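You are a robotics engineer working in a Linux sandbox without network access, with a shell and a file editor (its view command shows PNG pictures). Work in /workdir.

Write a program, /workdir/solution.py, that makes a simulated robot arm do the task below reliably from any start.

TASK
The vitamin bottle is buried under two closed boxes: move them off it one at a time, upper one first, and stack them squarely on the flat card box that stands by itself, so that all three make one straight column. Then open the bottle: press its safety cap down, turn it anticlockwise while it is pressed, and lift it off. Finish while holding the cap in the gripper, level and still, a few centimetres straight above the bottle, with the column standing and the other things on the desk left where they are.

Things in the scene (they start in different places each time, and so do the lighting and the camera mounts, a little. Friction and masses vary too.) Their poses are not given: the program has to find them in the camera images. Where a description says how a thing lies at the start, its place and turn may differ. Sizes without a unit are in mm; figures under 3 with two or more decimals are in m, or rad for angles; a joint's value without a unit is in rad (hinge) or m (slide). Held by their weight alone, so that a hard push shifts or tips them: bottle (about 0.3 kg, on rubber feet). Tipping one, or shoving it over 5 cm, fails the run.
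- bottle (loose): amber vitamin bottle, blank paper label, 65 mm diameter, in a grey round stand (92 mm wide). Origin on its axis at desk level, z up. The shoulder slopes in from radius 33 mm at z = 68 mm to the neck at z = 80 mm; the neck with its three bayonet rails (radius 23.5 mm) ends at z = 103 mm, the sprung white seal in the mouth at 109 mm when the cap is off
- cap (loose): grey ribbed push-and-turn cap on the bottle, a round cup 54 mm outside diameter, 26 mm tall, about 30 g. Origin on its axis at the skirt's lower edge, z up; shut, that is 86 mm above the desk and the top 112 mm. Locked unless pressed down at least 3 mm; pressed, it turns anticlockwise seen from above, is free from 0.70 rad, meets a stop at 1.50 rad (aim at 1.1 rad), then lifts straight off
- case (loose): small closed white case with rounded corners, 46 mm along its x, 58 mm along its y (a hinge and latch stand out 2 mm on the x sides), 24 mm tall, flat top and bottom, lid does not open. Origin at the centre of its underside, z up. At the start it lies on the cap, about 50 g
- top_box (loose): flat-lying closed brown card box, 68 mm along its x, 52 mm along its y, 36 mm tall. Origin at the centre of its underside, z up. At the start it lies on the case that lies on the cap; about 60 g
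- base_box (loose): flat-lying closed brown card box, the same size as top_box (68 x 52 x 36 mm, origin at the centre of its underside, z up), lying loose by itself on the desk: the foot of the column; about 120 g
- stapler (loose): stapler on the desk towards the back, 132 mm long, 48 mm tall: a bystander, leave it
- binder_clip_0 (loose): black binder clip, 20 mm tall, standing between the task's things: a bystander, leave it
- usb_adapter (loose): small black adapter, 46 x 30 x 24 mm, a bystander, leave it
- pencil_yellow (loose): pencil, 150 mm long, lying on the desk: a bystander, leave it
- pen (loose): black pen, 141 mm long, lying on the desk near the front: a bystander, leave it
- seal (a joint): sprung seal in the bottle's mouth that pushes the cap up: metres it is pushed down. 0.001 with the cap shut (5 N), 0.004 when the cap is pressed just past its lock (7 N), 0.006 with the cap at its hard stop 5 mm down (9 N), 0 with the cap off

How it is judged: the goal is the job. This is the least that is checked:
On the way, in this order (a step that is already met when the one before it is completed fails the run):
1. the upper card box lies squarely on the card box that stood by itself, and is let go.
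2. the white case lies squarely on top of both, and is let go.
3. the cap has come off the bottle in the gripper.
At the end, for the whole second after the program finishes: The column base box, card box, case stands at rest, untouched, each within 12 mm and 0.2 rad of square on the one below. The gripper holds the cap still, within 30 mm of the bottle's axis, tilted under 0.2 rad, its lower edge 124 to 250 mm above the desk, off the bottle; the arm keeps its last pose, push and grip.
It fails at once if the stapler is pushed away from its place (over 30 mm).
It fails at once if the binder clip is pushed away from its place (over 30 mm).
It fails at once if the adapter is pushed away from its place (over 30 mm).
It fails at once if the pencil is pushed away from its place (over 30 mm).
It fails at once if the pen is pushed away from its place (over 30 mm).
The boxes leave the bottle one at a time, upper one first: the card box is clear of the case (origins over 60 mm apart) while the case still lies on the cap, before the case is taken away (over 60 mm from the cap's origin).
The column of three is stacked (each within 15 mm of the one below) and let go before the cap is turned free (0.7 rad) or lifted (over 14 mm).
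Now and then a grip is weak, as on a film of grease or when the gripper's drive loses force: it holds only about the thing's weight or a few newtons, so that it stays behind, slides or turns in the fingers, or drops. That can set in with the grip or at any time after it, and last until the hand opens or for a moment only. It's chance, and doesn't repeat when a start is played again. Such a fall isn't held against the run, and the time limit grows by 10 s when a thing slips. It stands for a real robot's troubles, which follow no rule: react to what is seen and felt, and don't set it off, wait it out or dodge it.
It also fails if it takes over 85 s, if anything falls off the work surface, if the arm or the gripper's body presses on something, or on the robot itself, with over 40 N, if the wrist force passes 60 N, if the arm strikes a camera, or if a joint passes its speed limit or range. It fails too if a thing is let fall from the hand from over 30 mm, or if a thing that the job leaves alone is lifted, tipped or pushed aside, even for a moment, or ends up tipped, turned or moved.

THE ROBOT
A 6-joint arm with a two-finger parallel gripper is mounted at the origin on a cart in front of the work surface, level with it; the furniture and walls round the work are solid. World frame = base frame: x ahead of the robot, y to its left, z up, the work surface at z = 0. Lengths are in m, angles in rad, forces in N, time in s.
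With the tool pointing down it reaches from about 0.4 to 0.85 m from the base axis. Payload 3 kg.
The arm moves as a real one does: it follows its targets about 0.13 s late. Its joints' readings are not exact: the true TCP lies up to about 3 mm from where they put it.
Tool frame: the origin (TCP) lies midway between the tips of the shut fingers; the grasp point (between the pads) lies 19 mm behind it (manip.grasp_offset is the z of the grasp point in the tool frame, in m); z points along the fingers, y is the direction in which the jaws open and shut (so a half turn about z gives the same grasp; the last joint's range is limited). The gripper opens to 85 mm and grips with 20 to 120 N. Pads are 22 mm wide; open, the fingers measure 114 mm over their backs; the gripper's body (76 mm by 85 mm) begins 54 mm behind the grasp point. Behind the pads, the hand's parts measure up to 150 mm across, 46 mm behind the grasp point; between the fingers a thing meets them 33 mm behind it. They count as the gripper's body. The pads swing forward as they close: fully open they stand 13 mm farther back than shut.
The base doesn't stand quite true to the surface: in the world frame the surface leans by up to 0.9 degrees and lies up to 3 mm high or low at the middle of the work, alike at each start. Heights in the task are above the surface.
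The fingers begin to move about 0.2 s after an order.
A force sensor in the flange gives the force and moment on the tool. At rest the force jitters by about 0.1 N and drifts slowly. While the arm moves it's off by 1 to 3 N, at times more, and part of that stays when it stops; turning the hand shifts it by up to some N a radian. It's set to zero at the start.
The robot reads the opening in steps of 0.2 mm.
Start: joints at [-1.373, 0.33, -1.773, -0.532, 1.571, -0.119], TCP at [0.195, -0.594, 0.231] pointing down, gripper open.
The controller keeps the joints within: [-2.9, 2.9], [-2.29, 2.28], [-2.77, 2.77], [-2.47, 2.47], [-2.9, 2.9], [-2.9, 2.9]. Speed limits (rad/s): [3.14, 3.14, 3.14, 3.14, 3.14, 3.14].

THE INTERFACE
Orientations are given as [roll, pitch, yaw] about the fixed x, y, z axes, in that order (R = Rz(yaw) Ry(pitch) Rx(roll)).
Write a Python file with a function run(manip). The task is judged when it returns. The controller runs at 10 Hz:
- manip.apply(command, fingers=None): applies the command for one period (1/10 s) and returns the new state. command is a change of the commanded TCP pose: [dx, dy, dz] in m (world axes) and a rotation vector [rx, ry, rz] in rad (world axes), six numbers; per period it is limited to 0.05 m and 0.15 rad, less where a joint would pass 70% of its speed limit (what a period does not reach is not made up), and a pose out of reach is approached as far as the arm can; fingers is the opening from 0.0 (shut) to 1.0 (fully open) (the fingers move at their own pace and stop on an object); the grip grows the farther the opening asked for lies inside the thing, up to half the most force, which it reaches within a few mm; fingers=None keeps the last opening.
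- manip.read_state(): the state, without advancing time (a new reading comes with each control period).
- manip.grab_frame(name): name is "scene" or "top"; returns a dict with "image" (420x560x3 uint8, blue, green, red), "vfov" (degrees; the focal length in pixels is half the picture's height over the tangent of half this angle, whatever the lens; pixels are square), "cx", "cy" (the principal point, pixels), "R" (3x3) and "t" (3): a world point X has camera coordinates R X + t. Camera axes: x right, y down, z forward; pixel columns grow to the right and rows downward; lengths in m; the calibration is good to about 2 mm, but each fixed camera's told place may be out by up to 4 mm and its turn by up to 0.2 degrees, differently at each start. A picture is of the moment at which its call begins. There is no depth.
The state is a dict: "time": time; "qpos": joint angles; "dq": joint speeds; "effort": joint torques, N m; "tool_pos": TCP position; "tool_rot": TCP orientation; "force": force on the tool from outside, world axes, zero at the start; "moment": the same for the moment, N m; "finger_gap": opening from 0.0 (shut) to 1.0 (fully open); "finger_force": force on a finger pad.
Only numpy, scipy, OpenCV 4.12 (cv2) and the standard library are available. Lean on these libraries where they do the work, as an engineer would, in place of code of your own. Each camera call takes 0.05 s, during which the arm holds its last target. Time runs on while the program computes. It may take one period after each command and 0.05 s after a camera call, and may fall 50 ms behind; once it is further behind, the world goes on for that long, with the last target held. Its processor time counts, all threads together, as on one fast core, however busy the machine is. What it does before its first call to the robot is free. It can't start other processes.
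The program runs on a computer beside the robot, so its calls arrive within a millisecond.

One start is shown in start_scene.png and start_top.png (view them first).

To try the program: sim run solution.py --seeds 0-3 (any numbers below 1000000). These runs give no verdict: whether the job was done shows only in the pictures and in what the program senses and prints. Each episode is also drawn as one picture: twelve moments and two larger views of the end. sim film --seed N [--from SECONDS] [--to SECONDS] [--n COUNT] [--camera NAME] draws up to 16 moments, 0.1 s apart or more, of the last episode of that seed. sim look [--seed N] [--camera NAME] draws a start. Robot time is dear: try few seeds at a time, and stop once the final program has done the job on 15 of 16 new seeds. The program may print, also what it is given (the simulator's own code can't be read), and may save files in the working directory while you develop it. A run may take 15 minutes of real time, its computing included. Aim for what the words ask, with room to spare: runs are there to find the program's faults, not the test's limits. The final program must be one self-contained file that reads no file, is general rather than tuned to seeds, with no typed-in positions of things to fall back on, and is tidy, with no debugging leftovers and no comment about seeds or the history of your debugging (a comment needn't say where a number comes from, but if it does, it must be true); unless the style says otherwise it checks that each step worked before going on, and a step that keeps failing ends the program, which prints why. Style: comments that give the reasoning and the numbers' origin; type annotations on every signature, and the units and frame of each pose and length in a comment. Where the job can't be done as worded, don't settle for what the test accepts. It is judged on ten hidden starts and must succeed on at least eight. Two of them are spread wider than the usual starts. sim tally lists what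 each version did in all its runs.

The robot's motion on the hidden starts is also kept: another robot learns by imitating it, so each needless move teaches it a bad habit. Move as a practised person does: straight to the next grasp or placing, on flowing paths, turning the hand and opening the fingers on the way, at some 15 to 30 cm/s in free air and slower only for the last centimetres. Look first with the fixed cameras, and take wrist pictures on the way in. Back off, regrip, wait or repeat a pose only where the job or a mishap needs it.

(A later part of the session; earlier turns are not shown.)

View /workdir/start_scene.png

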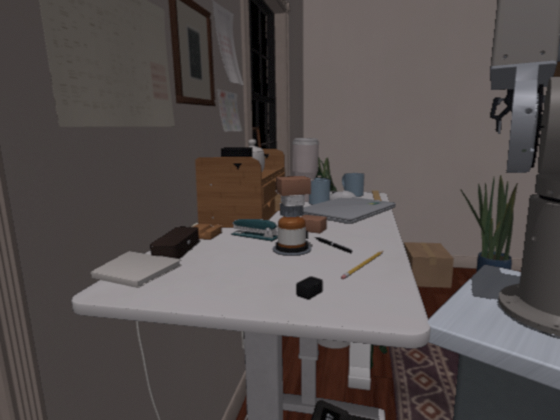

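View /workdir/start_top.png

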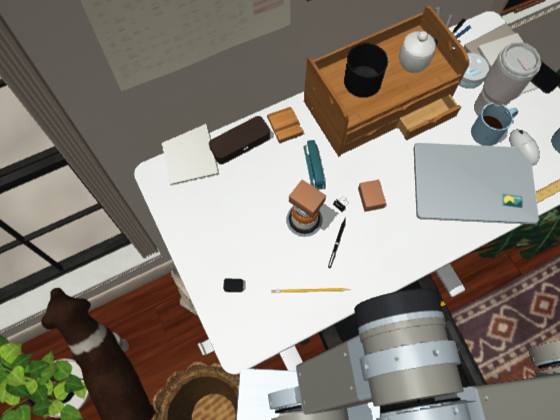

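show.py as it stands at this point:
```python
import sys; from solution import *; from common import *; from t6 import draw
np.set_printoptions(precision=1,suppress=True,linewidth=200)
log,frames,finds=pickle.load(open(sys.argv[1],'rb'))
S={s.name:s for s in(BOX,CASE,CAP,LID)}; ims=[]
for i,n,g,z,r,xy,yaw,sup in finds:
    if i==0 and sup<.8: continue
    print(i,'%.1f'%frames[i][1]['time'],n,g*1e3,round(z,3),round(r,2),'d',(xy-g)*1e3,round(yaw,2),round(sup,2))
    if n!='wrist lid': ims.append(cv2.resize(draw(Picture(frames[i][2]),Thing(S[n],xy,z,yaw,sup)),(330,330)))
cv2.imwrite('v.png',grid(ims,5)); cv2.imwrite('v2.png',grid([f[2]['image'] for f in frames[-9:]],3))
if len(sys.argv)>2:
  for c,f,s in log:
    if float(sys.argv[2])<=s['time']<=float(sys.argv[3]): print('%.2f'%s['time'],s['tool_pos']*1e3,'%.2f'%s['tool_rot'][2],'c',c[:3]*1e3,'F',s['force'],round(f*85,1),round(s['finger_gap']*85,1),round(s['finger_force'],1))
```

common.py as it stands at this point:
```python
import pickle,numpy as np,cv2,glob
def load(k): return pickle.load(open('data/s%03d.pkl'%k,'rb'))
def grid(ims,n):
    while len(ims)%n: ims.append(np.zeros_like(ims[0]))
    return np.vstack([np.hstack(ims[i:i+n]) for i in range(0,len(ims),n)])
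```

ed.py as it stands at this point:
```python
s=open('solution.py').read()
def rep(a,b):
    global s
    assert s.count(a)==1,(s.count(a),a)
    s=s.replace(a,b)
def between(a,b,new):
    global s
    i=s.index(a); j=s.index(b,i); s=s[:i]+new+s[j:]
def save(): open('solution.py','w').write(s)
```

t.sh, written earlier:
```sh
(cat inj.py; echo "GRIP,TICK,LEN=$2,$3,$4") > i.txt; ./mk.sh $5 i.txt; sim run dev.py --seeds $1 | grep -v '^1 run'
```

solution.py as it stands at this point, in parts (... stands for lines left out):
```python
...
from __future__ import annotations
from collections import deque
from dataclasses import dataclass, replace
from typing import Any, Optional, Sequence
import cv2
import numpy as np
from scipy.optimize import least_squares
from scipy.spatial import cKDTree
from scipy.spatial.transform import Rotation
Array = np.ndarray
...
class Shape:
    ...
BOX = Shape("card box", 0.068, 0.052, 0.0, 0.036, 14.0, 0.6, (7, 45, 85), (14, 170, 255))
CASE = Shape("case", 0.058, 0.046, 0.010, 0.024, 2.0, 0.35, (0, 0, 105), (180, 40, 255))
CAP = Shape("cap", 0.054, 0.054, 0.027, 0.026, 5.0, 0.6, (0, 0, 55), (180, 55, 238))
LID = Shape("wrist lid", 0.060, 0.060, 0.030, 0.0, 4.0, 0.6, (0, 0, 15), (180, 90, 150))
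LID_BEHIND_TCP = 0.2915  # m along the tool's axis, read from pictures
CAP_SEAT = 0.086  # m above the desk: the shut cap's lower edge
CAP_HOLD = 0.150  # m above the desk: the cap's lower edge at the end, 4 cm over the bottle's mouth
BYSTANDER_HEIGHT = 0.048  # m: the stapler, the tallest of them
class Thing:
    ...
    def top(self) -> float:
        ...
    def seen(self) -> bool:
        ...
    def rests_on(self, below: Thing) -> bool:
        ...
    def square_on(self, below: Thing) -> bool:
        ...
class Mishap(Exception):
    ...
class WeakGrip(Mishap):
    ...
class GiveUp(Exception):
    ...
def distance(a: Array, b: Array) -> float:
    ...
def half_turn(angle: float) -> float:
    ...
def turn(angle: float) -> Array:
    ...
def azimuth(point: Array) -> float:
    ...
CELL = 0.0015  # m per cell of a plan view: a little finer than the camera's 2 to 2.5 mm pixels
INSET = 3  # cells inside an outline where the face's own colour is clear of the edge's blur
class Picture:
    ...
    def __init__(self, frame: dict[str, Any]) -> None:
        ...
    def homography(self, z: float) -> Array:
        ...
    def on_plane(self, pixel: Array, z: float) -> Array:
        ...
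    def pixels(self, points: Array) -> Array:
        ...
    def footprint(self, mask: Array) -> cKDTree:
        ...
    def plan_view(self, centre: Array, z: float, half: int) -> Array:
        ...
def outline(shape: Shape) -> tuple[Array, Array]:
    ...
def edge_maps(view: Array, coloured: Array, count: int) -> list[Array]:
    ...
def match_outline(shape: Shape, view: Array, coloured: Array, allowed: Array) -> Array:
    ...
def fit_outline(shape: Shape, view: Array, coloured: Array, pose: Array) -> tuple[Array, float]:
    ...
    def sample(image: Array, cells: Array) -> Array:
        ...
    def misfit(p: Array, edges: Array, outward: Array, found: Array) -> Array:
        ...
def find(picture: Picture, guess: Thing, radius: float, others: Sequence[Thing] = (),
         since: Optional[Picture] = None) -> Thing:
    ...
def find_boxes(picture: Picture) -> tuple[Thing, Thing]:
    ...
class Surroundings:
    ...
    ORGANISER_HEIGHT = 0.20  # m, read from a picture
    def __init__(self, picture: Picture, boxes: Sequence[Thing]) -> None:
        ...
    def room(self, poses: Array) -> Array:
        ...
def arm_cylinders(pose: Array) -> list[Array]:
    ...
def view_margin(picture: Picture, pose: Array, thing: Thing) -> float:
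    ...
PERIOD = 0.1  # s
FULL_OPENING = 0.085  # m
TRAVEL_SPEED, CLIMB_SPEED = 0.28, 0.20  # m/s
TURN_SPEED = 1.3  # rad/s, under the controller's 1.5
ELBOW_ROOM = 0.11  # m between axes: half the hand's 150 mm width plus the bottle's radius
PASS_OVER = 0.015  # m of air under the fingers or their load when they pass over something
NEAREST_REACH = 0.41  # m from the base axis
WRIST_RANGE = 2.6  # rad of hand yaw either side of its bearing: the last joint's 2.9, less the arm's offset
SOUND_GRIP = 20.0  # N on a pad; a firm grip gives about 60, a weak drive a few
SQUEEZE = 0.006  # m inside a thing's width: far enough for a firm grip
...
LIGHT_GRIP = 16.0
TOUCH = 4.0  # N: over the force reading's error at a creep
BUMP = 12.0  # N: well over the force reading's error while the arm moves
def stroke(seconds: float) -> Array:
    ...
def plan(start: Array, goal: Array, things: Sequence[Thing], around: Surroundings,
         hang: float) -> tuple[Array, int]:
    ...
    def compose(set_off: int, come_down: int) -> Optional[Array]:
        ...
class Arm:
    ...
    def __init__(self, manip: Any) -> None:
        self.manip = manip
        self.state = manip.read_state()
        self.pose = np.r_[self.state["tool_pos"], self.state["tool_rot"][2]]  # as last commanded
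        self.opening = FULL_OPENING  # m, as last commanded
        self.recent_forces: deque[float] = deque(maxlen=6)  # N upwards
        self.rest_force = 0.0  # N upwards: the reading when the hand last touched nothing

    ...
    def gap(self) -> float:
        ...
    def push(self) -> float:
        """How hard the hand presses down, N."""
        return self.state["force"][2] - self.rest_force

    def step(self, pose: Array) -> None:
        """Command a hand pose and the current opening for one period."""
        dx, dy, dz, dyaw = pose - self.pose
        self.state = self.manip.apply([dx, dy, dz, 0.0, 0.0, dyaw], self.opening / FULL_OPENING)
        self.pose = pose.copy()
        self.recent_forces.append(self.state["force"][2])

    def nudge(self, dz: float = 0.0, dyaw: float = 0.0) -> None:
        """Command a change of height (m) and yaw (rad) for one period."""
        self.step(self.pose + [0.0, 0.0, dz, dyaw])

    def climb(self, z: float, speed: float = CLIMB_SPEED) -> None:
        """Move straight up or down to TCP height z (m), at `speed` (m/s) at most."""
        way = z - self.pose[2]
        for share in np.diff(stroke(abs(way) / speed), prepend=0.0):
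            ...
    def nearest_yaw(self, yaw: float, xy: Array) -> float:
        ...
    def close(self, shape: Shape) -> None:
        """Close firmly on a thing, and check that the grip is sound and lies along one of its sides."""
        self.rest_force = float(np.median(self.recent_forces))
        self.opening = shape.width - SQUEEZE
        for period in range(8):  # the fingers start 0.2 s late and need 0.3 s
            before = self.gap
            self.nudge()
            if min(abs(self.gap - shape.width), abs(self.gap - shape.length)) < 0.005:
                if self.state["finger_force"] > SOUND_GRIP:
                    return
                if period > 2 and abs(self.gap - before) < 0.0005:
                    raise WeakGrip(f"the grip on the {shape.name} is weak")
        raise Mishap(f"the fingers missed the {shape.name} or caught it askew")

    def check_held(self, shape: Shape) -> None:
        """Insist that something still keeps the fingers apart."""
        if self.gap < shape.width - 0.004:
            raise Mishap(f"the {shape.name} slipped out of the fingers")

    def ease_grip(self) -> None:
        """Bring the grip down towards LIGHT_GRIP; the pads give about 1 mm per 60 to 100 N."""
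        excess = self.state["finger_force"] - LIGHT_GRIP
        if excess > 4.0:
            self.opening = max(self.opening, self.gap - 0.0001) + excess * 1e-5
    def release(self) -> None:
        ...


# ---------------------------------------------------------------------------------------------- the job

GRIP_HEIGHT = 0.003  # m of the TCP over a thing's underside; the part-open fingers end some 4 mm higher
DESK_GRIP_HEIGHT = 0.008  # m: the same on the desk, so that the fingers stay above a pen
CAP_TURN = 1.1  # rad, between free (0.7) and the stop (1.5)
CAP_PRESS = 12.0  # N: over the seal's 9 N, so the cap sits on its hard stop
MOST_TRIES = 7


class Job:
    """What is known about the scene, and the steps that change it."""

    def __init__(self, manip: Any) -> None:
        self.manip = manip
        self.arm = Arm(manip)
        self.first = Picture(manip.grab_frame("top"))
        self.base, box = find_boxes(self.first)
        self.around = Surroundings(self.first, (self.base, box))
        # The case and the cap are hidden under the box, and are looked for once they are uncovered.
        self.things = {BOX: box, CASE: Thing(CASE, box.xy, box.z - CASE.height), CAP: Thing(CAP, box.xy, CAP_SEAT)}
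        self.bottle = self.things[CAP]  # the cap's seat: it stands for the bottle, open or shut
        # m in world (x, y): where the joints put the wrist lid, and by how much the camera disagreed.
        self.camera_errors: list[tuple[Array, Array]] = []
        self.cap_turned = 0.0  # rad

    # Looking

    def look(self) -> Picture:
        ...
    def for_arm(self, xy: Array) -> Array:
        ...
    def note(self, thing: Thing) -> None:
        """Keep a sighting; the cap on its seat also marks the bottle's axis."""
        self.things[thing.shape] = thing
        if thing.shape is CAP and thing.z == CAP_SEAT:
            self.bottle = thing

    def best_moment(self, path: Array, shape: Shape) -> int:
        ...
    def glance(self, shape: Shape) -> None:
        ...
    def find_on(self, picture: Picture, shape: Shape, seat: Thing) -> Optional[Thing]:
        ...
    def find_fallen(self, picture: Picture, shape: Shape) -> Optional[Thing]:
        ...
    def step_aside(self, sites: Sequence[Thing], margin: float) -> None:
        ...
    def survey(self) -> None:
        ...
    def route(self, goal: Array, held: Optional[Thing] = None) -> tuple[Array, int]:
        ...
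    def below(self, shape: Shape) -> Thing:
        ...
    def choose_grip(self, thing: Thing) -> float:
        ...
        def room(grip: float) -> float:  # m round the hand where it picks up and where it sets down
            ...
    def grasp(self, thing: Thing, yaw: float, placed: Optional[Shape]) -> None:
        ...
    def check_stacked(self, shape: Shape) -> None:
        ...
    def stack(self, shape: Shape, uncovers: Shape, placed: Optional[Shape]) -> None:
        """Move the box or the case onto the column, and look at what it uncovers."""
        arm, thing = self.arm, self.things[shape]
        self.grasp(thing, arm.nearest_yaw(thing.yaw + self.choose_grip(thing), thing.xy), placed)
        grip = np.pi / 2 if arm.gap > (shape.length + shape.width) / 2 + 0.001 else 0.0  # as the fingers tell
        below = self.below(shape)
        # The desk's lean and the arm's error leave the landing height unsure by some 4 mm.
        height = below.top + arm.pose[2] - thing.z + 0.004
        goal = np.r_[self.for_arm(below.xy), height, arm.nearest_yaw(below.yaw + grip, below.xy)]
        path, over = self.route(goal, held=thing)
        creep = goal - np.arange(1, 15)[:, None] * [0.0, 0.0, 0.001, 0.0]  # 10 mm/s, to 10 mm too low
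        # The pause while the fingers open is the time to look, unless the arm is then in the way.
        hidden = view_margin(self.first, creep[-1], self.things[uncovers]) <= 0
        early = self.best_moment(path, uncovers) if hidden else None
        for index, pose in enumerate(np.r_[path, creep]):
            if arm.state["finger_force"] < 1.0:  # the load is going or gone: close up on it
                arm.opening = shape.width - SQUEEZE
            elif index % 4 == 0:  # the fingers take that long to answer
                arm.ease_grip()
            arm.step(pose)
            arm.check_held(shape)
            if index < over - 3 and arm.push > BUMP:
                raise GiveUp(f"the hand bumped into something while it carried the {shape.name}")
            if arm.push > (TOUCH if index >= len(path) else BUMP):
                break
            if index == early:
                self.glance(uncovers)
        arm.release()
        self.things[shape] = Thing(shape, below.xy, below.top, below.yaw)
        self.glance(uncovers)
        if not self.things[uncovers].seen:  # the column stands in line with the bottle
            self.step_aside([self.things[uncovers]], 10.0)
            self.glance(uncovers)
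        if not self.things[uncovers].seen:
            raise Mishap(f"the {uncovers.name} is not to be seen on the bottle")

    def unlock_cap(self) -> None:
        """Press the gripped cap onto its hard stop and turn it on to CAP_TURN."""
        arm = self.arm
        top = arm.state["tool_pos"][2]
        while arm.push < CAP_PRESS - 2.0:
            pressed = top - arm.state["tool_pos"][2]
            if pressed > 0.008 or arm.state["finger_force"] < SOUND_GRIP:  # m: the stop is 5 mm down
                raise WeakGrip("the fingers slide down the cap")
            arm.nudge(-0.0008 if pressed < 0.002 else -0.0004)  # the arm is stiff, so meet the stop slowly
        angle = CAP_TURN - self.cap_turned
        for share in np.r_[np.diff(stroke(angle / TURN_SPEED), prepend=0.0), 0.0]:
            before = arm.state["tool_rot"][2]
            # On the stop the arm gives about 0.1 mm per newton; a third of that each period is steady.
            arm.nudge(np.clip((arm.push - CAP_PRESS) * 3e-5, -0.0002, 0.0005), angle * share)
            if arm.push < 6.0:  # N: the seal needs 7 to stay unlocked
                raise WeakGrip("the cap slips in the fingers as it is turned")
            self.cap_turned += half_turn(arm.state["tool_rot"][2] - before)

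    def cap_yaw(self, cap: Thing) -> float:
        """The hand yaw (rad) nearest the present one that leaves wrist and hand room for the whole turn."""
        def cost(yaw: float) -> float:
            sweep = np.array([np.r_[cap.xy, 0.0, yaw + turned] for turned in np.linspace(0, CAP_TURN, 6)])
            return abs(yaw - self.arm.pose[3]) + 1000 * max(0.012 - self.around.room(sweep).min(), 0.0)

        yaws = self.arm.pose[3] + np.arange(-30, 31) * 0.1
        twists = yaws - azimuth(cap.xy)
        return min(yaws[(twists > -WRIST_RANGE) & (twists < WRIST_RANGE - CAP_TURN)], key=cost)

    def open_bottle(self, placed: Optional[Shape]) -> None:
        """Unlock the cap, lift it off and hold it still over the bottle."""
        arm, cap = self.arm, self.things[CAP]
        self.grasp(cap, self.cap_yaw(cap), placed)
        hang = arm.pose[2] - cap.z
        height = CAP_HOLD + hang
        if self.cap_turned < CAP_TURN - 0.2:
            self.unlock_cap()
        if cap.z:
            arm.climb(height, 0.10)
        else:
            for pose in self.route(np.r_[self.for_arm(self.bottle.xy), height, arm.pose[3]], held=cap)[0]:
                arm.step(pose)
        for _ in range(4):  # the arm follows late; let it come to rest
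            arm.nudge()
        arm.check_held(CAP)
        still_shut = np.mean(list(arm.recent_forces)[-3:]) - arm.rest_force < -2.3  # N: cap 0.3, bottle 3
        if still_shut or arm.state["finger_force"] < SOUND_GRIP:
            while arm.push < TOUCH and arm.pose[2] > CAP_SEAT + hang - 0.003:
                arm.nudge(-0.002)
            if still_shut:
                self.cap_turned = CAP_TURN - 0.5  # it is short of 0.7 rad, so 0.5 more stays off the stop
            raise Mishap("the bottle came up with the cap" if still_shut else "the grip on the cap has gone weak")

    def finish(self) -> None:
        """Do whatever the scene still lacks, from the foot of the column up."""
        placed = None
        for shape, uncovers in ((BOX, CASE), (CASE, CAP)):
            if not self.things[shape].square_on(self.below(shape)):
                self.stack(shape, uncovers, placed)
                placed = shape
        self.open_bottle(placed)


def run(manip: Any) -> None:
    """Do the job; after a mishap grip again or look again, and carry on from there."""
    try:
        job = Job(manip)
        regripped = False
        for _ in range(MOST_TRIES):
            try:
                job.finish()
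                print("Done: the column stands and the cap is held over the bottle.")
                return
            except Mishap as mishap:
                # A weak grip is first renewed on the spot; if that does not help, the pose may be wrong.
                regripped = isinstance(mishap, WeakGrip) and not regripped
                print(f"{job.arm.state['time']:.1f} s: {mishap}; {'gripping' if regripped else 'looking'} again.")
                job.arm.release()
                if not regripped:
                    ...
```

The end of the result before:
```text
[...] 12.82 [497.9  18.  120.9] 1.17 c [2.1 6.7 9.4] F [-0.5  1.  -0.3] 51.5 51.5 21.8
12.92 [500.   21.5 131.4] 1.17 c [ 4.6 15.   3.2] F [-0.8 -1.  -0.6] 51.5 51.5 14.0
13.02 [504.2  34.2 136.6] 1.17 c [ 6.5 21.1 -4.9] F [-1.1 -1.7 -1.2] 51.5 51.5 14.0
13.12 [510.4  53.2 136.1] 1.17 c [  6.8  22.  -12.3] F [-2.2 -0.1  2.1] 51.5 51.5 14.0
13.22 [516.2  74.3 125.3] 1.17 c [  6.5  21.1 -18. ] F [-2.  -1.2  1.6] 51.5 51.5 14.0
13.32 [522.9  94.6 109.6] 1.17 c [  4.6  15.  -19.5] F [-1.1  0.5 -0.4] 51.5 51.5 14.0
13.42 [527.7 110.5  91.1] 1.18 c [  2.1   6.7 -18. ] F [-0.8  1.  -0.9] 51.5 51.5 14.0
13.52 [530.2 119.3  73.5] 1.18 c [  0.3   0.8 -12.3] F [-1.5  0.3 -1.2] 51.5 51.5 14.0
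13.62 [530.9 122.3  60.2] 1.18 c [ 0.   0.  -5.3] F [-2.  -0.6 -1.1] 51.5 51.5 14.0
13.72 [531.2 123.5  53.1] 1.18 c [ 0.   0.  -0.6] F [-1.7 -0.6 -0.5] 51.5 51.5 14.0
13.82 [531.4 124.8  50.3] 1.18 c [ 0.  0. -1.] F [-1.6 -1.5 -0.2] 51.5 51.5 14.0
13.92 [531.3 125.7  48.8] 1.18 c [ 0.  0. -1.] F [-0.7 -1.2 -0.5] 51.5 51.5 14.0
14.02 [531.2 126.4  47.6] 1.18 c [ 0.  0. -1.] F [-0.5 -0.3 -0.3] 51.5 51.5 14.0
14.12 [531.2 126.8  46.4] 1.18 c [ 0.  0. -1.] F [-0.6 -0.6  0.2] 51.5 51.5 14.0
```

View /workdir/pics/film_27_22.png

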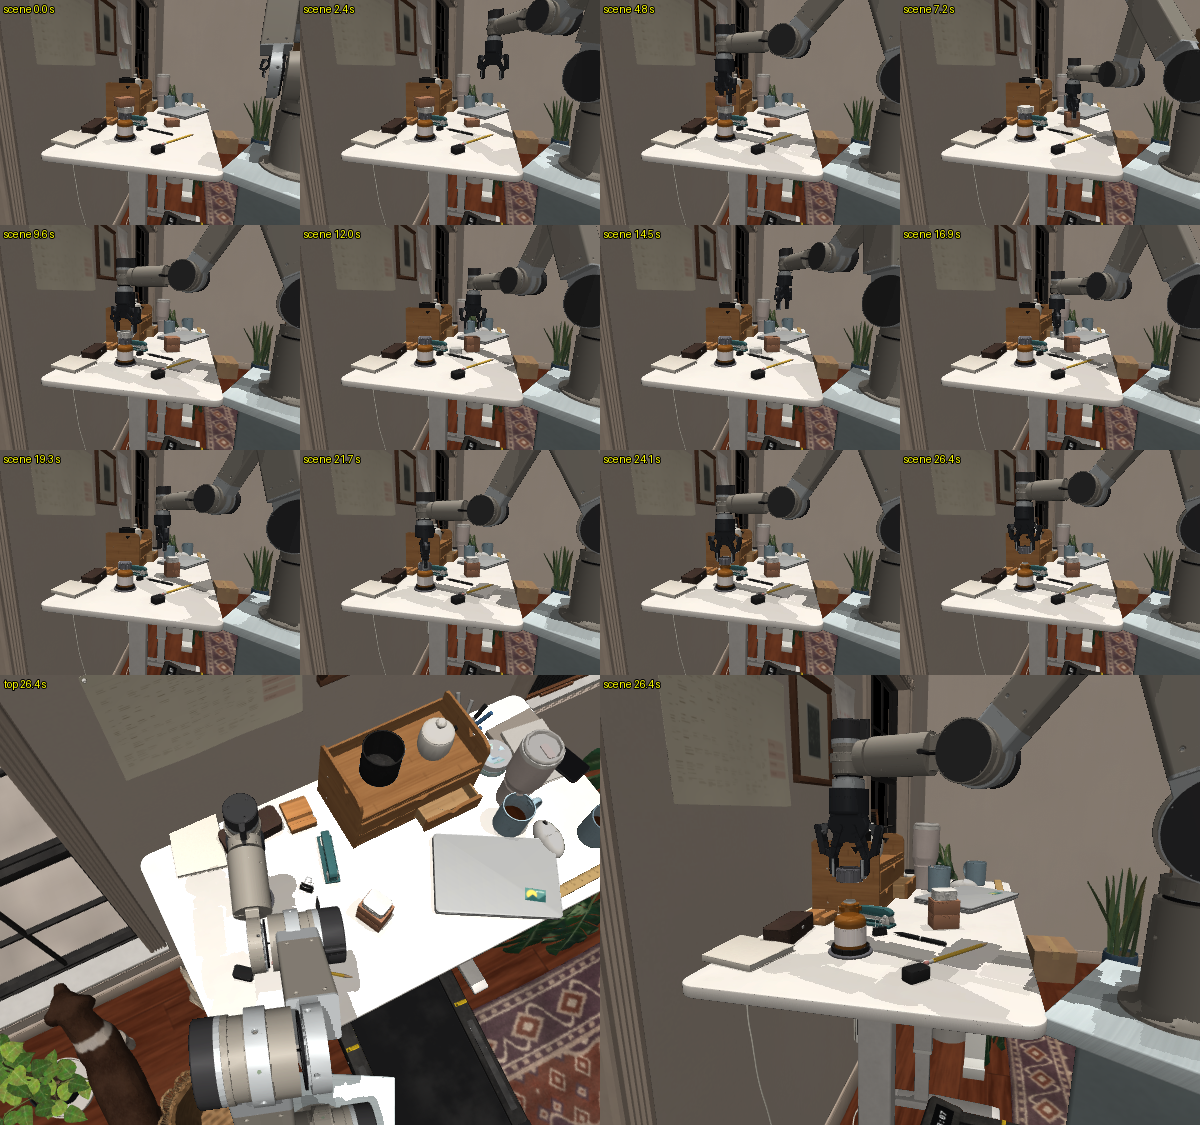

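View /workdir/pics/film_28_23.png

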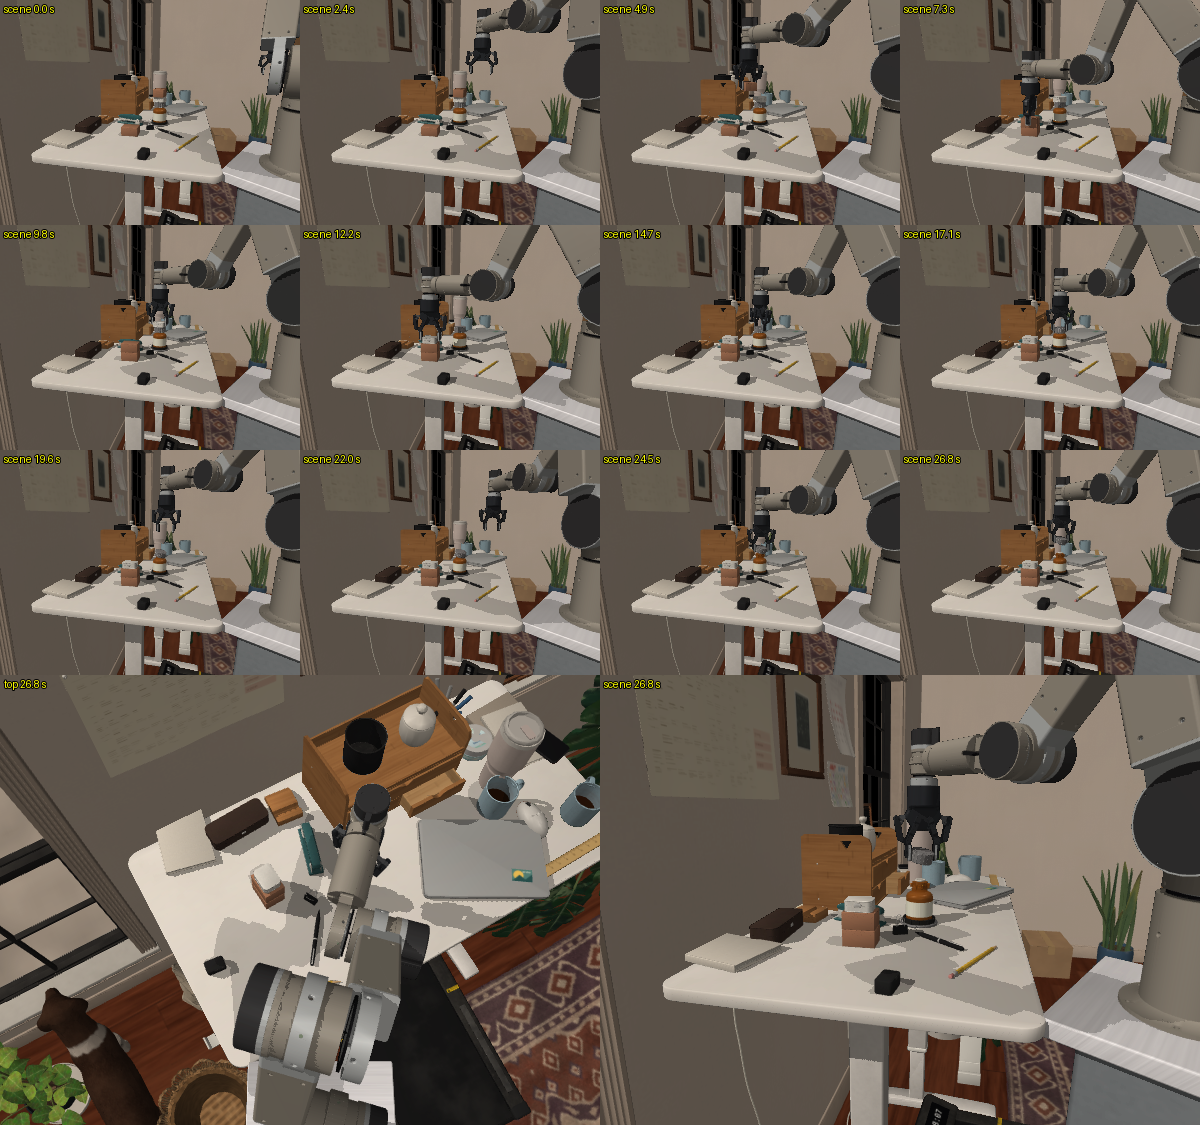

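```bash
cd /workdir; python3 show.py logs/e1_33422.pkl 22.2 25.7 | grep 'F \[' | cut -c1-115; echo; python3 show.py logs/e3_43237.pkl 14.5 17 | grep 'F \[' | cut -c1-115;python3 show.py logs/e3_43237.pkl 23.7 26 | grep 'F \[' | cut -c1-115 | awk 'NR%2'; sim film --seed 23 --from 17.9 --to 25.6 --n 4
```

```text
22.27 [491.5 -84.2  91.3] 1.25 c [0. 0. 0.] F [-1.6 -0.6 -0.5] 48.0 58.7 0.0
22.37 [491.4 -84.4  91.2] 1.25 c [0. 0. 0.] F [-3.3  1.   4.2] 48.0 52.3 61.7
22.47 [491.3 -84.5  91. ] 1.25 c [ 0.   0.  -0.8] F [-0.9  0.8  4.5] 48.0 52.3 61.8
22.57 [491.3 -84.5  90.4] 1.25 c [ 0.   0.  -0.8] F [-1.6  1.5  5.2] 48.0 52.3 61.8
22.67 [491.3 -84.5  89.7] 1.25 c [ 0.   0.  -0.8] F [-2.   1.4  6.7] 48.0 52.3 61.8
22.77 [491.4 -84.5  88.9] 1.25 c [ 0.   0.  -0.8] F [-2.6  2.3  7.6] 48.0 52.3 61.8
22.87 [491.4 -84.5  88.2] 1.25 c [ 0.   0.  -0.4] F [-2.6  2.   7.9] 48.0 52.3 61.9
22.97 [491.4 -84.5  87.7] 1.25 c [ 0.   0.  -0.4] F [-3.1  1.8  8.1] 48.0 52.3 61.9
23.07 [491.4 -84.6  87.3] 1.25 c [ 0.   0.  -0.4] F [-3.2  1.6  7.8] 48.0 52.3 62.0
23.17 [491.4 -84.6  86.9] 1.25 c [ 0.   0.  -0.4] F [-3.4  1.5  8.7] 48.0 52.3 62.0
23.27 [491.5 -84.6  86.7] 1.25 c [ 0.   0.  -0.4] F [-4.5  1.6 12.4] 48.0 52.3 62.4
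23.37 [491.8 -84.7  86.6] 1.25 c [ 0.  0. -0.] F [-5.4  1.9 16. ] 48.0 52.3 62.8
23.47 [491.8 -84.8  86.6] 1.25 c [0.  0.  0.1] F [-5.5  1.4 16.5] 48.0 52.3 62.9
23.57 [491.9 -84.8  86.7] 1.27 c [0.  0.  0.1] F [-2.6  1.5 15.2] 48.0 52.3 62.7
23.67 [491.9 -84.7  86.7] 1.33 c [0.  0.  0.1] F [-4.7  2.6 15.9] 48.0 52.3 62.8
23.77 [491.9 -84.5  86.7] 1.42 c [0.  0.  0.1] F [-4.   3.5 15.9] 48.0 52.3 62.9
23.87 [491.9 -84.5  86.7] 1.53 c [0.  0.  0.1] F [-6.2  6.4 18.9] 48.0 52.3 63.2
23.97 [491.9 -84.5  86.7] 1.65 c [0.  0.  0.2] F [-10.5   6.4  26.9] 48.0 52.3 63.9
24.07 [491.9 -84.6  86.7] 1.77 c [0.  0.  0.4] F [-16.3   4.8  33. ] 48.0 52.3 64.7
24.17 [491.9 -84.6  86.7] 1.89 c [0.  0.  0.5] F [-19.7   5.9  39.8] 48.0 52.3 65.2
24.27 [491.9 -84.6  86.7] 2.01 c [0.  0.  0.5] F [-23.4   3.3  46.8] 48.0 52.3 66.0
24.37 [491.9 -84.8  86.8] 2.13 c [0.  0.  0.5] F [-25.5   1.9  49. ] 48.0 52.3 66.4
24.47 [491.9 -84.8  86.9] 2.23 c [0.  0.  0.5] F [-4.5  1.2  8.5] 48.0 52.3 62.1
24.57 [491.6 -84.7  86.7] 2.29 c [ 0.   0.  -0.1] F [-5.3  0.3 16.8] 48.0 52.3 62.9
24.67 [491.6 -84.7  86.7] 2.33 c [0.  0.  0.1] F [-6.7 -0.6 18.4] 48.0 52.3 63.0
24.77 [491.6 -84.7  86.7] 2.34 c [0.  0.  0.2] F [-7.  -1.6 14.6] 48.0 52.3 62.8
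24.87 [491.4 -84.7  86.8] 2.34 c [0.  0.  0.2] F [-2.1 -2.5 10.3] 48.0 52.3 62.3
24.97 [491.2 -84.6  87. ] 2.34 c [0.  0.  1.9] F [ 0.  -2.2  7.9] 48.0 52.3 62.1
25.07 [490.7 -84.4  88.4] 2.35 c [0.  0.  4.7] F [ 0.9 -1.7  7.5] 48.0 52.3 62.0
25.17 [489.5 -84.   91.6] 2.35 c [0.  0.  7.5] F [ 1.3 -2.9  4.1] 48.0 52.3 61.8
25.27 [487.4 -83.3  96.8] 2.35 c [0.  0.  9.2] F [-0.5 -2.4 -1.8] 48.0 52.0 62.6
25.37 [487.6 -83.4 105.6] 2.35 c [0.  0.  9.4] F [-0.3 -1.9 -1.1] 48.0 52.0 62.6
25.47 [487.6 -83.4 114.7] 2.35 c [0.  0.  9.4] F [-0.7 -2.2  0. ] 48.0 52.0 62.6
25.57 [487.7 -83.4 124. ] 2.35 c [0.  0.  9.2] F [-0.4 -2.1 -0.2] 48.0 52.0 62.6
25.67 [487.8 -83.4 133. ] 2.35 c [0.  0.  7.5] F [-0.8 -1.2 -0.5] 48.0 52.0 62.6

14.55 [555.7 -77.3  91. ] 1.34 c [0. 0. 0.] F [-11.7   2.    5.1] 48.0 52.3 61.6
14.65 [555.6 -77.4  91. ] 1.34 c [ 0.   0.  -0.8] F [-11.9   2.3   5.8] 48.0 52.3 61.6
14.75 [555.7 -77.4  90.3] 1.34 c [ 0.   0.  -0.8] F [-12.6   1.7   5.6] 48.0 52.3 61.7
14.85 [555.9 -77.5  89.7] 1.34 c [ 0.   0.  -0.8] F [-12.3   2.1   7. ] 48.0 52.3 61.8
14.95 [556.  -77.5  89. ] 1.34 c [ 0.   0.  -0.8] F [-12.    1.6   7. ] 48.0 52.3 61.8
15.05 [556.1 -77.6  88.4] 1.34 c [ 0.   0.  -0.4] F [-12.3   0.4   7.4] 48.0 52.3 61.9
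15.15 [555.7 -77.5  87.6] 1.34 c [ 0.   0.  -0.4] F [-12.6   1.    7.9] 48.0 52.3 61.9
15.25 [555.7 -77.5  87.2] 1.34 c [ 0.   0.  -0.4] F [-12.5   0.9   8.4] 48.0 52.3 61.9
15.35 [555.8 -77.5  86.8] 1.34 c [ 0.   0.  -0.4] F [-12.6   1.2   9.1] 48.0 52.3 62.0
15.45 [556.  -77.5  86.7] 1.34 c [ 0.   0.  -0.4] F [-16.    2.4  16.2] 48.0 52.3 62.7
15.55 [556.2 -77.6  86.7] 1.34 c [0.  0.  0.1] F [-18.4   3.9  20.2] 48.0 52.3 63.1
15.65 [556.2 -77.6  86.8] 1.34 c [0.  0.  0.2] F [-18.5   3.9  20. ] 48.0 52.3 63.1
15.75 [556.2 -77.3  86.7] 1.37 c [0.  0.  0.2] F [-15.1   4.5  14.1] 48.0 52.3 62.5
15.85 [556.3 -77.3  86.7] 1.42 c [0.  0.  0.1] F [-13.7   5.8  15.5] 48.0 52.3 62.6
15.95 [556.3 -77.3  86.7] 1.51 c [0.  0.  0.1] F [-15.5   6.4  17.6] 48.0 52.3 62.7
16.05 [556.3 -77.3  86.8] 1.62 c [0.  0.  0.2] F [-16.2   4.7  17.4] 48.0 52.3 62.9
16.15 [556.3 -77.3  86.8] 1.74 c [0.  0.  0.2] F [-17.5   4.4  21.1] 48.0 52.3 63.2
16.25 [556.3 -77.3  86.8] 1.86 c [0.  0.  0.3] F [-20.    2.1  24. ] 48.0 52.3 63.5
16.35 [556.3 -77.4  86.8] 1.98 c [0.  0.  0.4] F [-19.8   3.1  25.7] 48.0 52.3 63.7
16.45 [556.3 -77.4  86.8] 2.10 c [0.  0.  0.4] F [-21.8   2.1  28.5] 48.0 52.3 64.0
16.55 [556.3 -77.4  86.8] 2.22 c [0.  0.  0.5] F [-21.9  -0.2  29.9] 48.0 52.3 64.1
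16.65 [556.3 -77.4  86.8] 2.32 c [0.  0.  0.5] F [-22.3  -0.4  29.8] 48.0 52.3 64.2
16.75 [556.3 -77.4  86.8] 2.39 c [0.  0.  0.5] F [-21.9  -2.   31.9] 48.0 52.3 64.2
16.85 [556.1 -77.4  86.9] 2.42 c [0.  0.  0.5] F [-18.1  -2.   21.2] 48.0 52.3 63.2
16.95 [555.8 -77.3  86.9] 2.43 c [0.  0.  0.3] F [-16.1  -2.6  15.4] 48.0 52.3 62.6
23.77 [551.6 -78.4  90.4] -0.70 c [0. 0. 0.] F [-0.7  2.6  0.1] 48.0 58.7 0.0
23.97 [551.8 -78.3  90.6] -0.70 c [0.  0.  0.2] F [-2.2  1.9  4.2] 48.0 53.8 62.1
24.17 [551.8 -78.3  90.7] -0.70 c [0.  0.  4.6] F [-2.3  2.2  3. ] 48.0 53.8 62.1
24.37 [548.6 -77.4  98.8] -0.70 c [0.  0.  8.9] F [ 0.4  1.9 -1.9] 48.0 53.8 62.9
24.57 [549.2 -77.5 117.6] -0.70 c [0.  0.  9.1] F [-0.7  2.4 -0.2] 48.0 53.8 63.0
24.77 [549.4 -77.6 135.6] -0.70 c [0.  0.  7.3] F [-1.9  2.7  0.2] 48.0 53.8 63.0
24.97 [550.6 -77.9 149.5] -0.70 c [0.  0.  1.9] F [-1.2  2.4  0.1] 48.0 53.8 63.0
25.17 [551.1 -78.  153.5] -0.70 c [0. 0. 0.] F [-1.6  2.4 -0.4] 48.0 53.8 63.0
25.37 [551.2 -78.1 153.8] -0.70 c [0. 0. 0.] F [-1.4  2.2 -0.6] 48.0 53.8 63.0
picture: /workdir/pics/part_1_23.png
```

```bash
cd /workdir; python3 - <<'E'
from common import *
ims=[]
for f in ('e3_43237','c_43237'):
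    log,frames,finds=pickle.load(open('logs/%s.pkl'%f,'rb'))
    ims.append(cv2.resize(frames[-1][2]['image'][145:235,265:335],None,fx=8,fy=8,interpolation=cv2.INTER_CUBIC))
log,frames,finds=pickle.load(open('logs/e3_43237.pkl','rb'))
ims.append(cv2.resize(frames[-2][2]['image'][140:230,310:380],None,fx=8,fy=8,interpolation=cv2.INTER_CUBIC))
cv2.imwrite('v.png',np.hstack(ims))
E
```

View /workdir/v.png

View /workdir/pics/part_1_23.png

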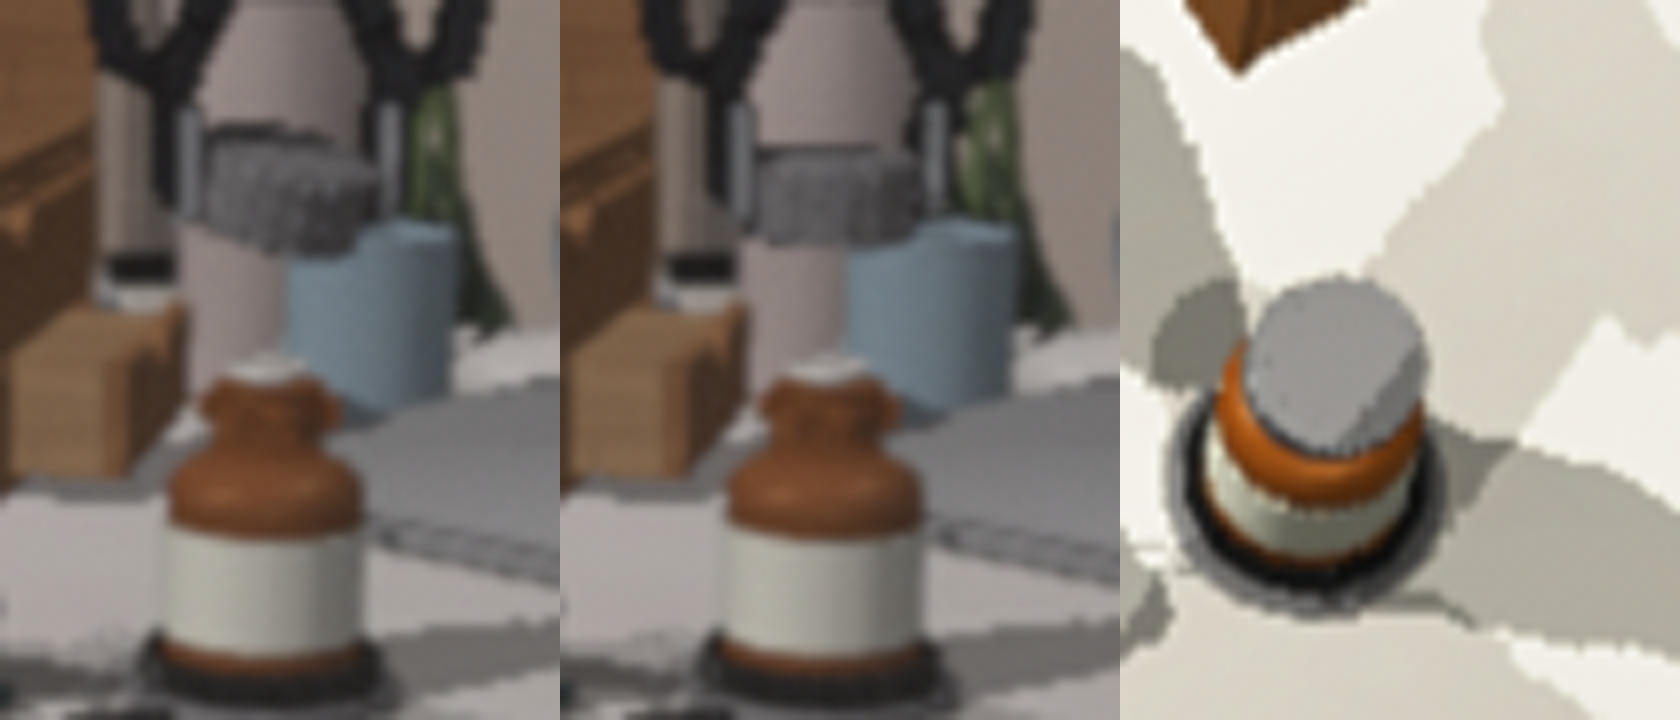

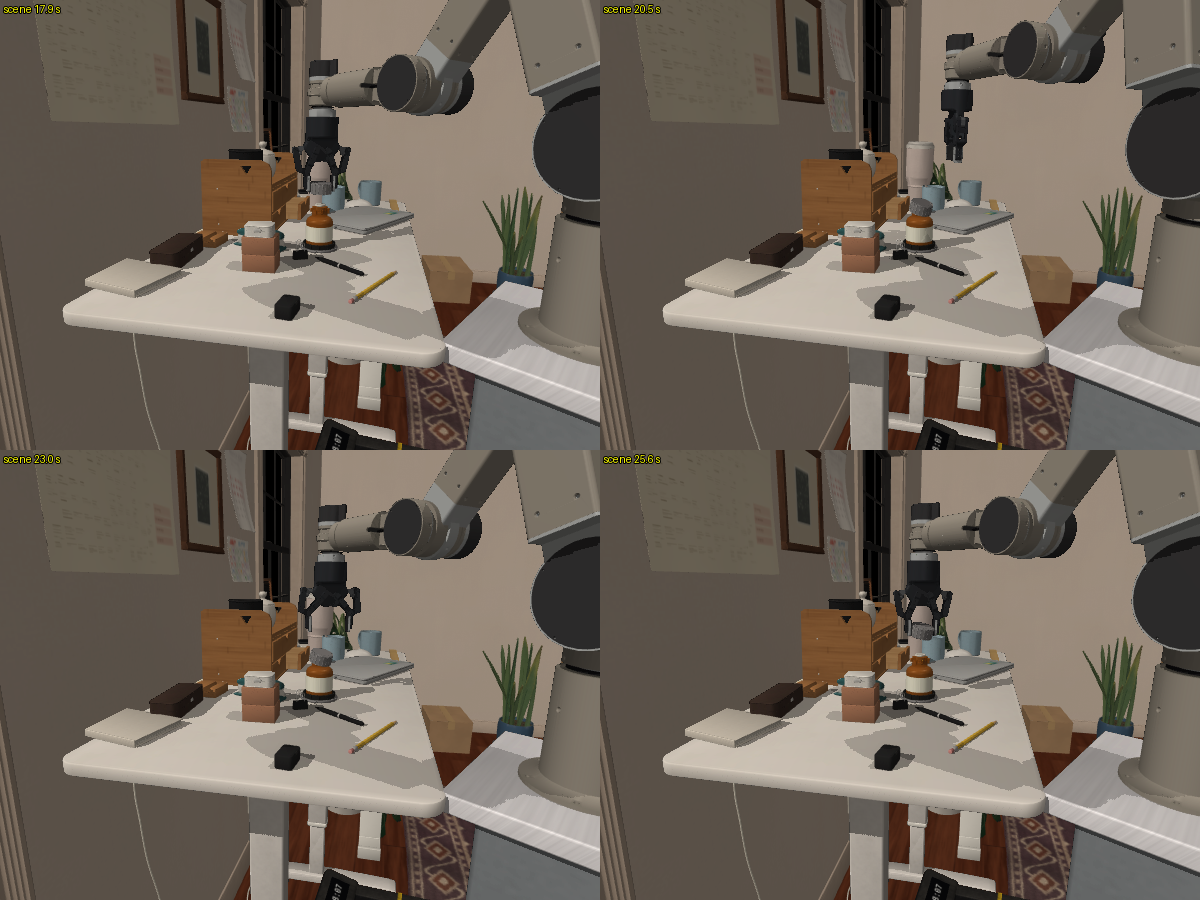

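```bash
cd /workdir; python3 - <<'E'
from ed import *
import ed
between("    def unlock_cap(","    def cap_yaw(",'''    def unlock_cap(self) -> None:
        """Press the gripped cap past its lock and turn it on to CAP_TURN, keeping it pressed."""
        arm = self.arm
        depth = arm.state["tool_pos"][2] - self.press_travel  # m, TCP height

        def press(turn_by: float) -> None:
            # Give way to a sideways force beyond the reading's 3 N of error: it means that the hand is off
            # the bottle's axis and rocks it.  The gains make up about a third of an error each period.
            side = (arm.state["force"] - arm.rest_force)[:2]
            give = np.clip((side - np.clip(side, -3.0, 3.0)) * 6e-5, -0.0006, 0.0006)
            dz = np.clip(0.35 * (depth - arm.state["tool_pos"][2]), -0.0009, 0.0003)
            arm.step(arm.pose + np.r_[give, dz if arm.push < ON_STOP else 0.0001, turn_by])
            if arm.state["finger_force"] < SOUND_GRIP:
                raise WeakGrip("the grip on the cap has gone weak")
            if arm.push > 30.0:  # N: half the wrist's limit
                raise WeakGrip("the bottle is wedged under the hand")

        for _ in range(20):
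            press(0.0)
            if arm.state["tool_pos"][2] < depth + 0.0004 or arm.push > ON_STOP:
                break
        angle = CAP_TURN - self.cap_turned
        for share in np.r_[np.diff(stroke(angle / TURN_SPEED), prepend=0.0), 0.0]:
            if arm.push < 5.0:  # N: the seal pushes back with 7 or more while the cap is unlocked
                raise WeakGrip("the fingers slide on the cap")
            before = arm.state["tool_rot"][2]
            press(angle * share)
            self.cap_turned += half_turn(arm.state["tool_rot"][2] - before)

    def level_cap(self) -> None:
        """Pat a cap that fell back onto the neck with the fingertips, as it may sit askew there."""
        arm = self.arm
        arm.opening = 0.025  # m: both tips then meet the cap's top
        above = np.r_[self.for_arm(self.bottle.xy), self.bottle.top + 0.022, self.cap_yaw(self.bottle)]
        for pose in self.route(above)[0]:
            arm.step(pose)
        arm.rest_force = np.median(arm.recent_forces, axis=0)
        while arm.push < 6.0 and arm.pose[2] > self.bottle.top - 0.005:  # N: just moves the seal
            arm.nudge(-0.001)
        # It may have come to rest on the rails, above its seat.
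        self.things[CAP] = replace(self.bottle, z=max(arm.state["tool_pos"][2] - CAP.height, CAP_SEAT))
        arm.climb(arm.pose[2] + 0.012)
        arm.opening = FULL_OPENING
        for _ in range(7):  # the fingers need that long to open
            arm.nudge()

''')
between("    def open_bottle(","    def finish(",'''    def open_bottle(self, placed: Optional[Shape]) -> None:
        """Unlock the cap, lift it off and hold it still over the bottle."""
        arm = self.arm
        if self.cap_fell and self.things[CAP].z:
            self.level_cap()
        self.cap_fell = False
        cap = self.things[CAP]
        self.grasp(cap, self.cap_yaw(cap), placed)
        hang = arm.pose[2] - cap.z
        if self.cap_turned < CAP_TURN - 0.2:
            self.unlock_cap()
        if cap.z:
            arm.climb(CAP_HOLD + hang, 0.10)
        else:
            goal = np.r_[self.for_arm(self.bottle.xy), CAP_HOLD + hang, arm.pose[3]]
            for pose in self.route(goal, held=cap)[0]:
                arm.step(pose)
        for _ in range(4):  # the arm follows late; let it come to rest
            arm.nudge()
        self.check_cap(hang)

    def check_cap(self, hang: float) -> None:
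        """Insist on a sound, square grip on the cap alone; if not, set it back, `hang` m below the TCP."""
        arm = self.arm
        if not arm.holds(CAP):
            self.cap_fell = True
            raise Mishap("the cap slipped out of the fingers")
        weight = arm.rest_force[2] - np.mean(arm.recent_forces, axis=0)[2]  # N: the cap 0.3, the bottle 3
        if weight > 2.4:
            self.cap_turned = CAP_TURN - 0.8  # it is short of 0.7 rad, so 0.8 more stays off the stop
            self.press_travel += 0.0007
            trouble = Mishap("the bottle came up with the cap")
        elif arm.state["finger_force"] < SOUND_GRIP:
            trouble = WeakGrip("the grip on the cap has gone weak")
        elif arm.gap > CAP.width - 0.0007:  # held squarely, it reads nearly 2 mm under its size
            self.cap_fell = True
            trouble = Mishap("the cap sits askew in the fingers")
        else:
            return
        arm.climb(self.bottle.top + hang + 0.005)
        while arm.push < TOUCH and arm.pose[2] > CAP_SEAT + hang - 0.003:
            arm.nudge(-0.0015)
        raise trouble

''')
rep('''    def check_held(self, shape: Shape) -> None:
        """Insist that something still keeps the fingers apart."""
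        if self.gap < shape.width - 0.004:
            raise Mishap(f"the {shape.name} slipped out of the fingers")
''','''    def holds(self, shape: Shape) -> bool:
        """Whether the thing still keeps the fingers apart."""
        return self.gap > shape.width - SQUEEZE + 0.0015
''')
rep("            arm.check_held(shape)\n",'''            if not arm.holds(shape):
                raise Mishap(f"the {shape.name} slipped out of the fingers")
''')
rep("self.recent_forces: deque[float] = deque(maxlen=6)  # N upwards","self.recent_forces: deque[Array] = deque(maxlen=5)  # N, world axes")
rep("self.rest_force = 0.0  # N upwards: the reading","self.rest_force = np.zeros(3)  # N, world axes: the reading")
rep('return self.state["force"][2] - self.rest_force','return self.state["force"][2] - self.rest_force[2]')
rep('self.recent_forces.append(self.state["force"][2])','self.recent_forces.append(self.state["force"])')
rep("self.rest_force = float(np.median(self.recent_forces))","self.rest_force = np.median(self.recent_forces, axis=0)")
rep("CAP_PRESS = 12.0  # N: over the seal's 9 N, so the cap sits on its hard stop\n",'''# m.  The closing pads push the cap some 0.5 mm, so this ends midway between its lock (3 mm) and its hard
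# stop (5 mm).  On the stop, any rocking of the bottle would jack it up against the stiff arm.
PRESS_TRAVEL = 0.0036
ON_STOP = 12.0  # N: more than the seal's 9, so the cap is on its hard stop
''')
rep("        self.cap_turned = 0.0  # rad\n","        self.cap_turned = 0.0  # rad\n        self.press_travel = PRESS_TRAVEL  # m; grows if the cap stays locked\n        self.cap_fell = False\n")
rep("the cap on its seat also marks","the shut cap also marks")
rep("if thing.shape is CAP and thing.z == CAP_SEAT:","if thing.shape is CAP and thing.z and not self.cap_fell:")
rep('''    def nudge(self, dz: float = 0.0, dyaw: float = 0.0) -> None:
        """Command a change of height (m) and yaw (rad) for one period."""
        self.step(self.pose + [0.0, 0.0, dz, dyaw])''','''    def nudge(self, dz: float = 0.0) -> None:
        """Command a change of height (m), or none, for one period."""
        self.step(self.pose + [0.0, 0.0, dz, 0.0])''')
save()
E
bash t.sh 21 1 10 2 f1;  bash t.sh 23 3 32 2 f2; python3 show.py logs/f1_33422.pkl 21.5 27 | grep 'F \[' | cut -c1-115 | awk '$(NF-2)==48.0'
```

```text
seed 21: ran (27.66 s, 0.06 s of it while the program computed)
  peaks (forces smoothed over 0.04 s; joint_speed as a share of its limit): {'wrist_N': 14.93, 'joint_speed': 0.48}
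  printed:
    5.0 s: the card box slipped out of the fingers; looking again.
    Done: the column stands and the cap is held over the bottle.
    logs/f1_33422.pkl
seed 21 drawn, picture: /workdir/pics/film_29_21.png
seed 23: ran (30.02 s, 0.07 s of it while the program computed)
  peaks (forces smoothed over 0.04 s; joint_speed as a share of its limit): {'wrist_N': 17.23, 'joint_speed': 0.49}
  printed:
    18.2 s: the cap slipped out of the fingers; looking again.
    Done: the column stands and the cap is held over the bottle.
    logs/f2_43237.pkl
seed 23 drawn, picture: /workdir/pics/film_30_23.png
22.21 [492.8 -83.4  96. ] -0.37 c [0. 0. 0.] F [-0.5  0.7 -1. ] 48.0 85.0 0.0
22.31 [491.8 -83.8  92.8] -0.37 c [0. 0. 0.] F [-0.6  0.6 -0.7] 48.0 85.0 0.0
22.41 [491.3 -84.2  91.7] -0.37 c [0. 0. 0.] F [-0.4  0.4 -0.1] 48.0 72.9 0.0
22.51 [490.9 -84.5  91.2] -0.37 c [0. 0. 0.] F [ 0.2  0.2 -0.1] 48.0 58.7 0.0
22.61 [491.  -84.8  91.3] -0.37 c [0. 0. 0.] F [-2.2 -0.2  5.3] 48.0 52.3 61.7
22.71 [490.9 -84.9  91. ] -0.37 c [ 0.   0.  -0.9] F [ 0.4 -0.1  5.5] 48.0 52.3 61.7
22.81 [491.2 -84.9  90.5] -0.37 c [ 0.   0.  -0.9] F [-3.   0.8  6.8] 48.0 52.3 61.8
22.91 [491.  -84.9  89.6] -0.37 c [ 0.   0.  -0.9] F [-0.8 -0.7  6.6] 48.0 52.3 61.8
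23.01 [491.  -84.9  88.8] -0.37 c [ 0.   0.  -0.7] F [-1.2 -0.7  6.8] 48.0 52.3 61.8
23.11 [491.1 -84.9  88.1] -0.37 c [ 0.   0.  -0.4] F [-1.3 -0.6  7.7] 48.0 52.3 61.9
23.21 [491.1 -84.9  87.7] -0.37 c [ 0.   0.  -0.2] F [-1.5 -0.6  7.8] 48.0 52.3 61.9
23.31 [491.1 -84.9  87.5] -0.37 c [0. 0. 0.] F [-1.5 -0.5  8.3] 48.0 52.3 62.0
23.41 [491.1 -84.9  87.4] -0.37 c [0.  0.  0.1] F [-0.7  0.5  7.8] 48.0 52.3 62.0
23.51 [491.1 -84.9  87.4] -0.34 c [0.  0.  0.1] F [-0.3  1.2  8.4] 48.0 52.3 62.0
23.61 [491.1 -84.9  87.4] -0.29 c [0.  0.  0.1] F [-0.6  1.   7.6] 48.0 52.3 62.0
23.71 [491.1 -84.9  87.4] -0.20 c [0.  0.  0.1] F [-0.7  0.6  8. ] 48.0 52.3 62.0
23.81 [491.1 -84.9  87.4] -0.09 c [0.  0.  0.1] F [-0.1  1.9  7.6] 48.0 52.3 62.0
23.91 [491.1 -84.9  87.4] 0.03 c [0.  0.  0.1] F [-0.1  0.6  8.5] 48.0 52.3 62.0
24.01 [491.1 -84.9  87.4] 0.15 c [0.  0.  0.1] F [-0.9  1.   8.7] 48.0 52.3 62.0
24.11 [491.1 -84.9  87.4] 0.27 c [0.  0.  0.1] F [-1.2  0.1  8.3] 48.0 52.3 62.0
24.21 [491.1 -84.9  87.4] 0.39 c [0.  0.  0.1] F [-1.2  1.   8.6] 48.0 52.3 62.0
24.31 [491.1 -84.9  87.4] 0.51 c [0.  0.  0.1] F [-1.3  1.8  9.2] 48.0 52.3 62.0
24.41 [491.1 -84.9  87.4] 0.61 c [0.  0.  0.1] F [-0.6  0.3  7. ] 48.0 52.3 62.0
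24.51 [491.1 -84.9  87.4] 0.68 c [0.  0.  0.1] F [-1.9  1.4  8.4] 48.0 52.3 62.0
24.61 [491.1 -84.9  87.4] 0.71 c [0.  0.  0.1] F [-1.4  0.3  8.2] 48.0 52.3 62.0
24.71 [491.1 -84.9  87.4] 0.72 c [0.  0.  0.1] F [-1.2  0.8  7.9] 48.0 52.3 62.0
24.81 [491.1 -84.9  87.4] 0.73 c [0.  0.  0.2] F [-1.1  0.5  7.4] 48.0 52.3 62.0
24.91 [491.1 -84.9  87.4] 0.73 c [0. 0. 2.] F [-1.2  0.6  7.7] 48.0 52.3 62.0
25.01 [490.8 -84.8  88.3] 0.73 c [0.  0.  4.8] F [ 0.2 -0.6  6.4] 48.0 52.3 61.9
25.11 [489.5 -84.4  91.3] 0.73 c [0.  0.  7.6] F [ 1.7 -1.6  4. ] 48.0 52.3 61.8
25.21 [487.  -83.5  96.3] 0.73 c [0.  0.  9.3] F [ 0.1 -0.4 -2.3] 48.0 52.0 62.6
25.31 [487.  -83.5 105. ] 0.73 c [0.  0.  9.5] F [-1.2  0.2 -0.6] 48.0 52.0 62.6
25.41 [487.1 -83.5 114.2] 0.73 c [0.  0.  9.5] F [-1.  -0.5 -1.1] 48.0 52.0 62.7
25.51 [487.2 -83.6 123.6] 0.73 c [0.  0.  9.3] F [-0.6  0.1  0.5] 48.0 52.0 62.7
25.61 [487.3 -83.6 132.6] 0.73 c [0.  0.  7.6] F [-1.2 -0.1  0.5] 48.0 52.0 62.7
25.71 [487.4 -83.7 140.3] 0.73 c [0.  0.  4.8] F [-1.2 -0.4 -1.6] 48.0 52.0 62.7
25.81 [488.3 -84.  147. ] 0.73 c [0. 0. 2.] F [-1.9  0.3  0.2] 48.0 52.0 62.7
25.91 [489.2 -84.2 151.2] 0.73 c [0.  0.  0.2] F [-1.3 -0.1  0.1] 48.0 52.0 62.7
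26.01 [489.7 -84.4 153. ] 0.73 c [0. 0. 0.] F [-1.5  0.3  0.1] 48.0 52.0 62.7
26.11 [490.  -84.5 153.7] 0.73 c [0. 0. 0.] F [-1.4  0.5 -0.2] 48.0 52.0 62.7
26.21 [490.1 -84.6 154.1] 0.73 c [0. 0. 0.] F [-1.3  0.7 -0.1] 48.0 52.0 62.7
26.31 [490.3 -84.6 154.3] 0.73 c [0. 0. 0.] F [-1.8 -0.1 -0.3] 48.0 52.0 62.7
```

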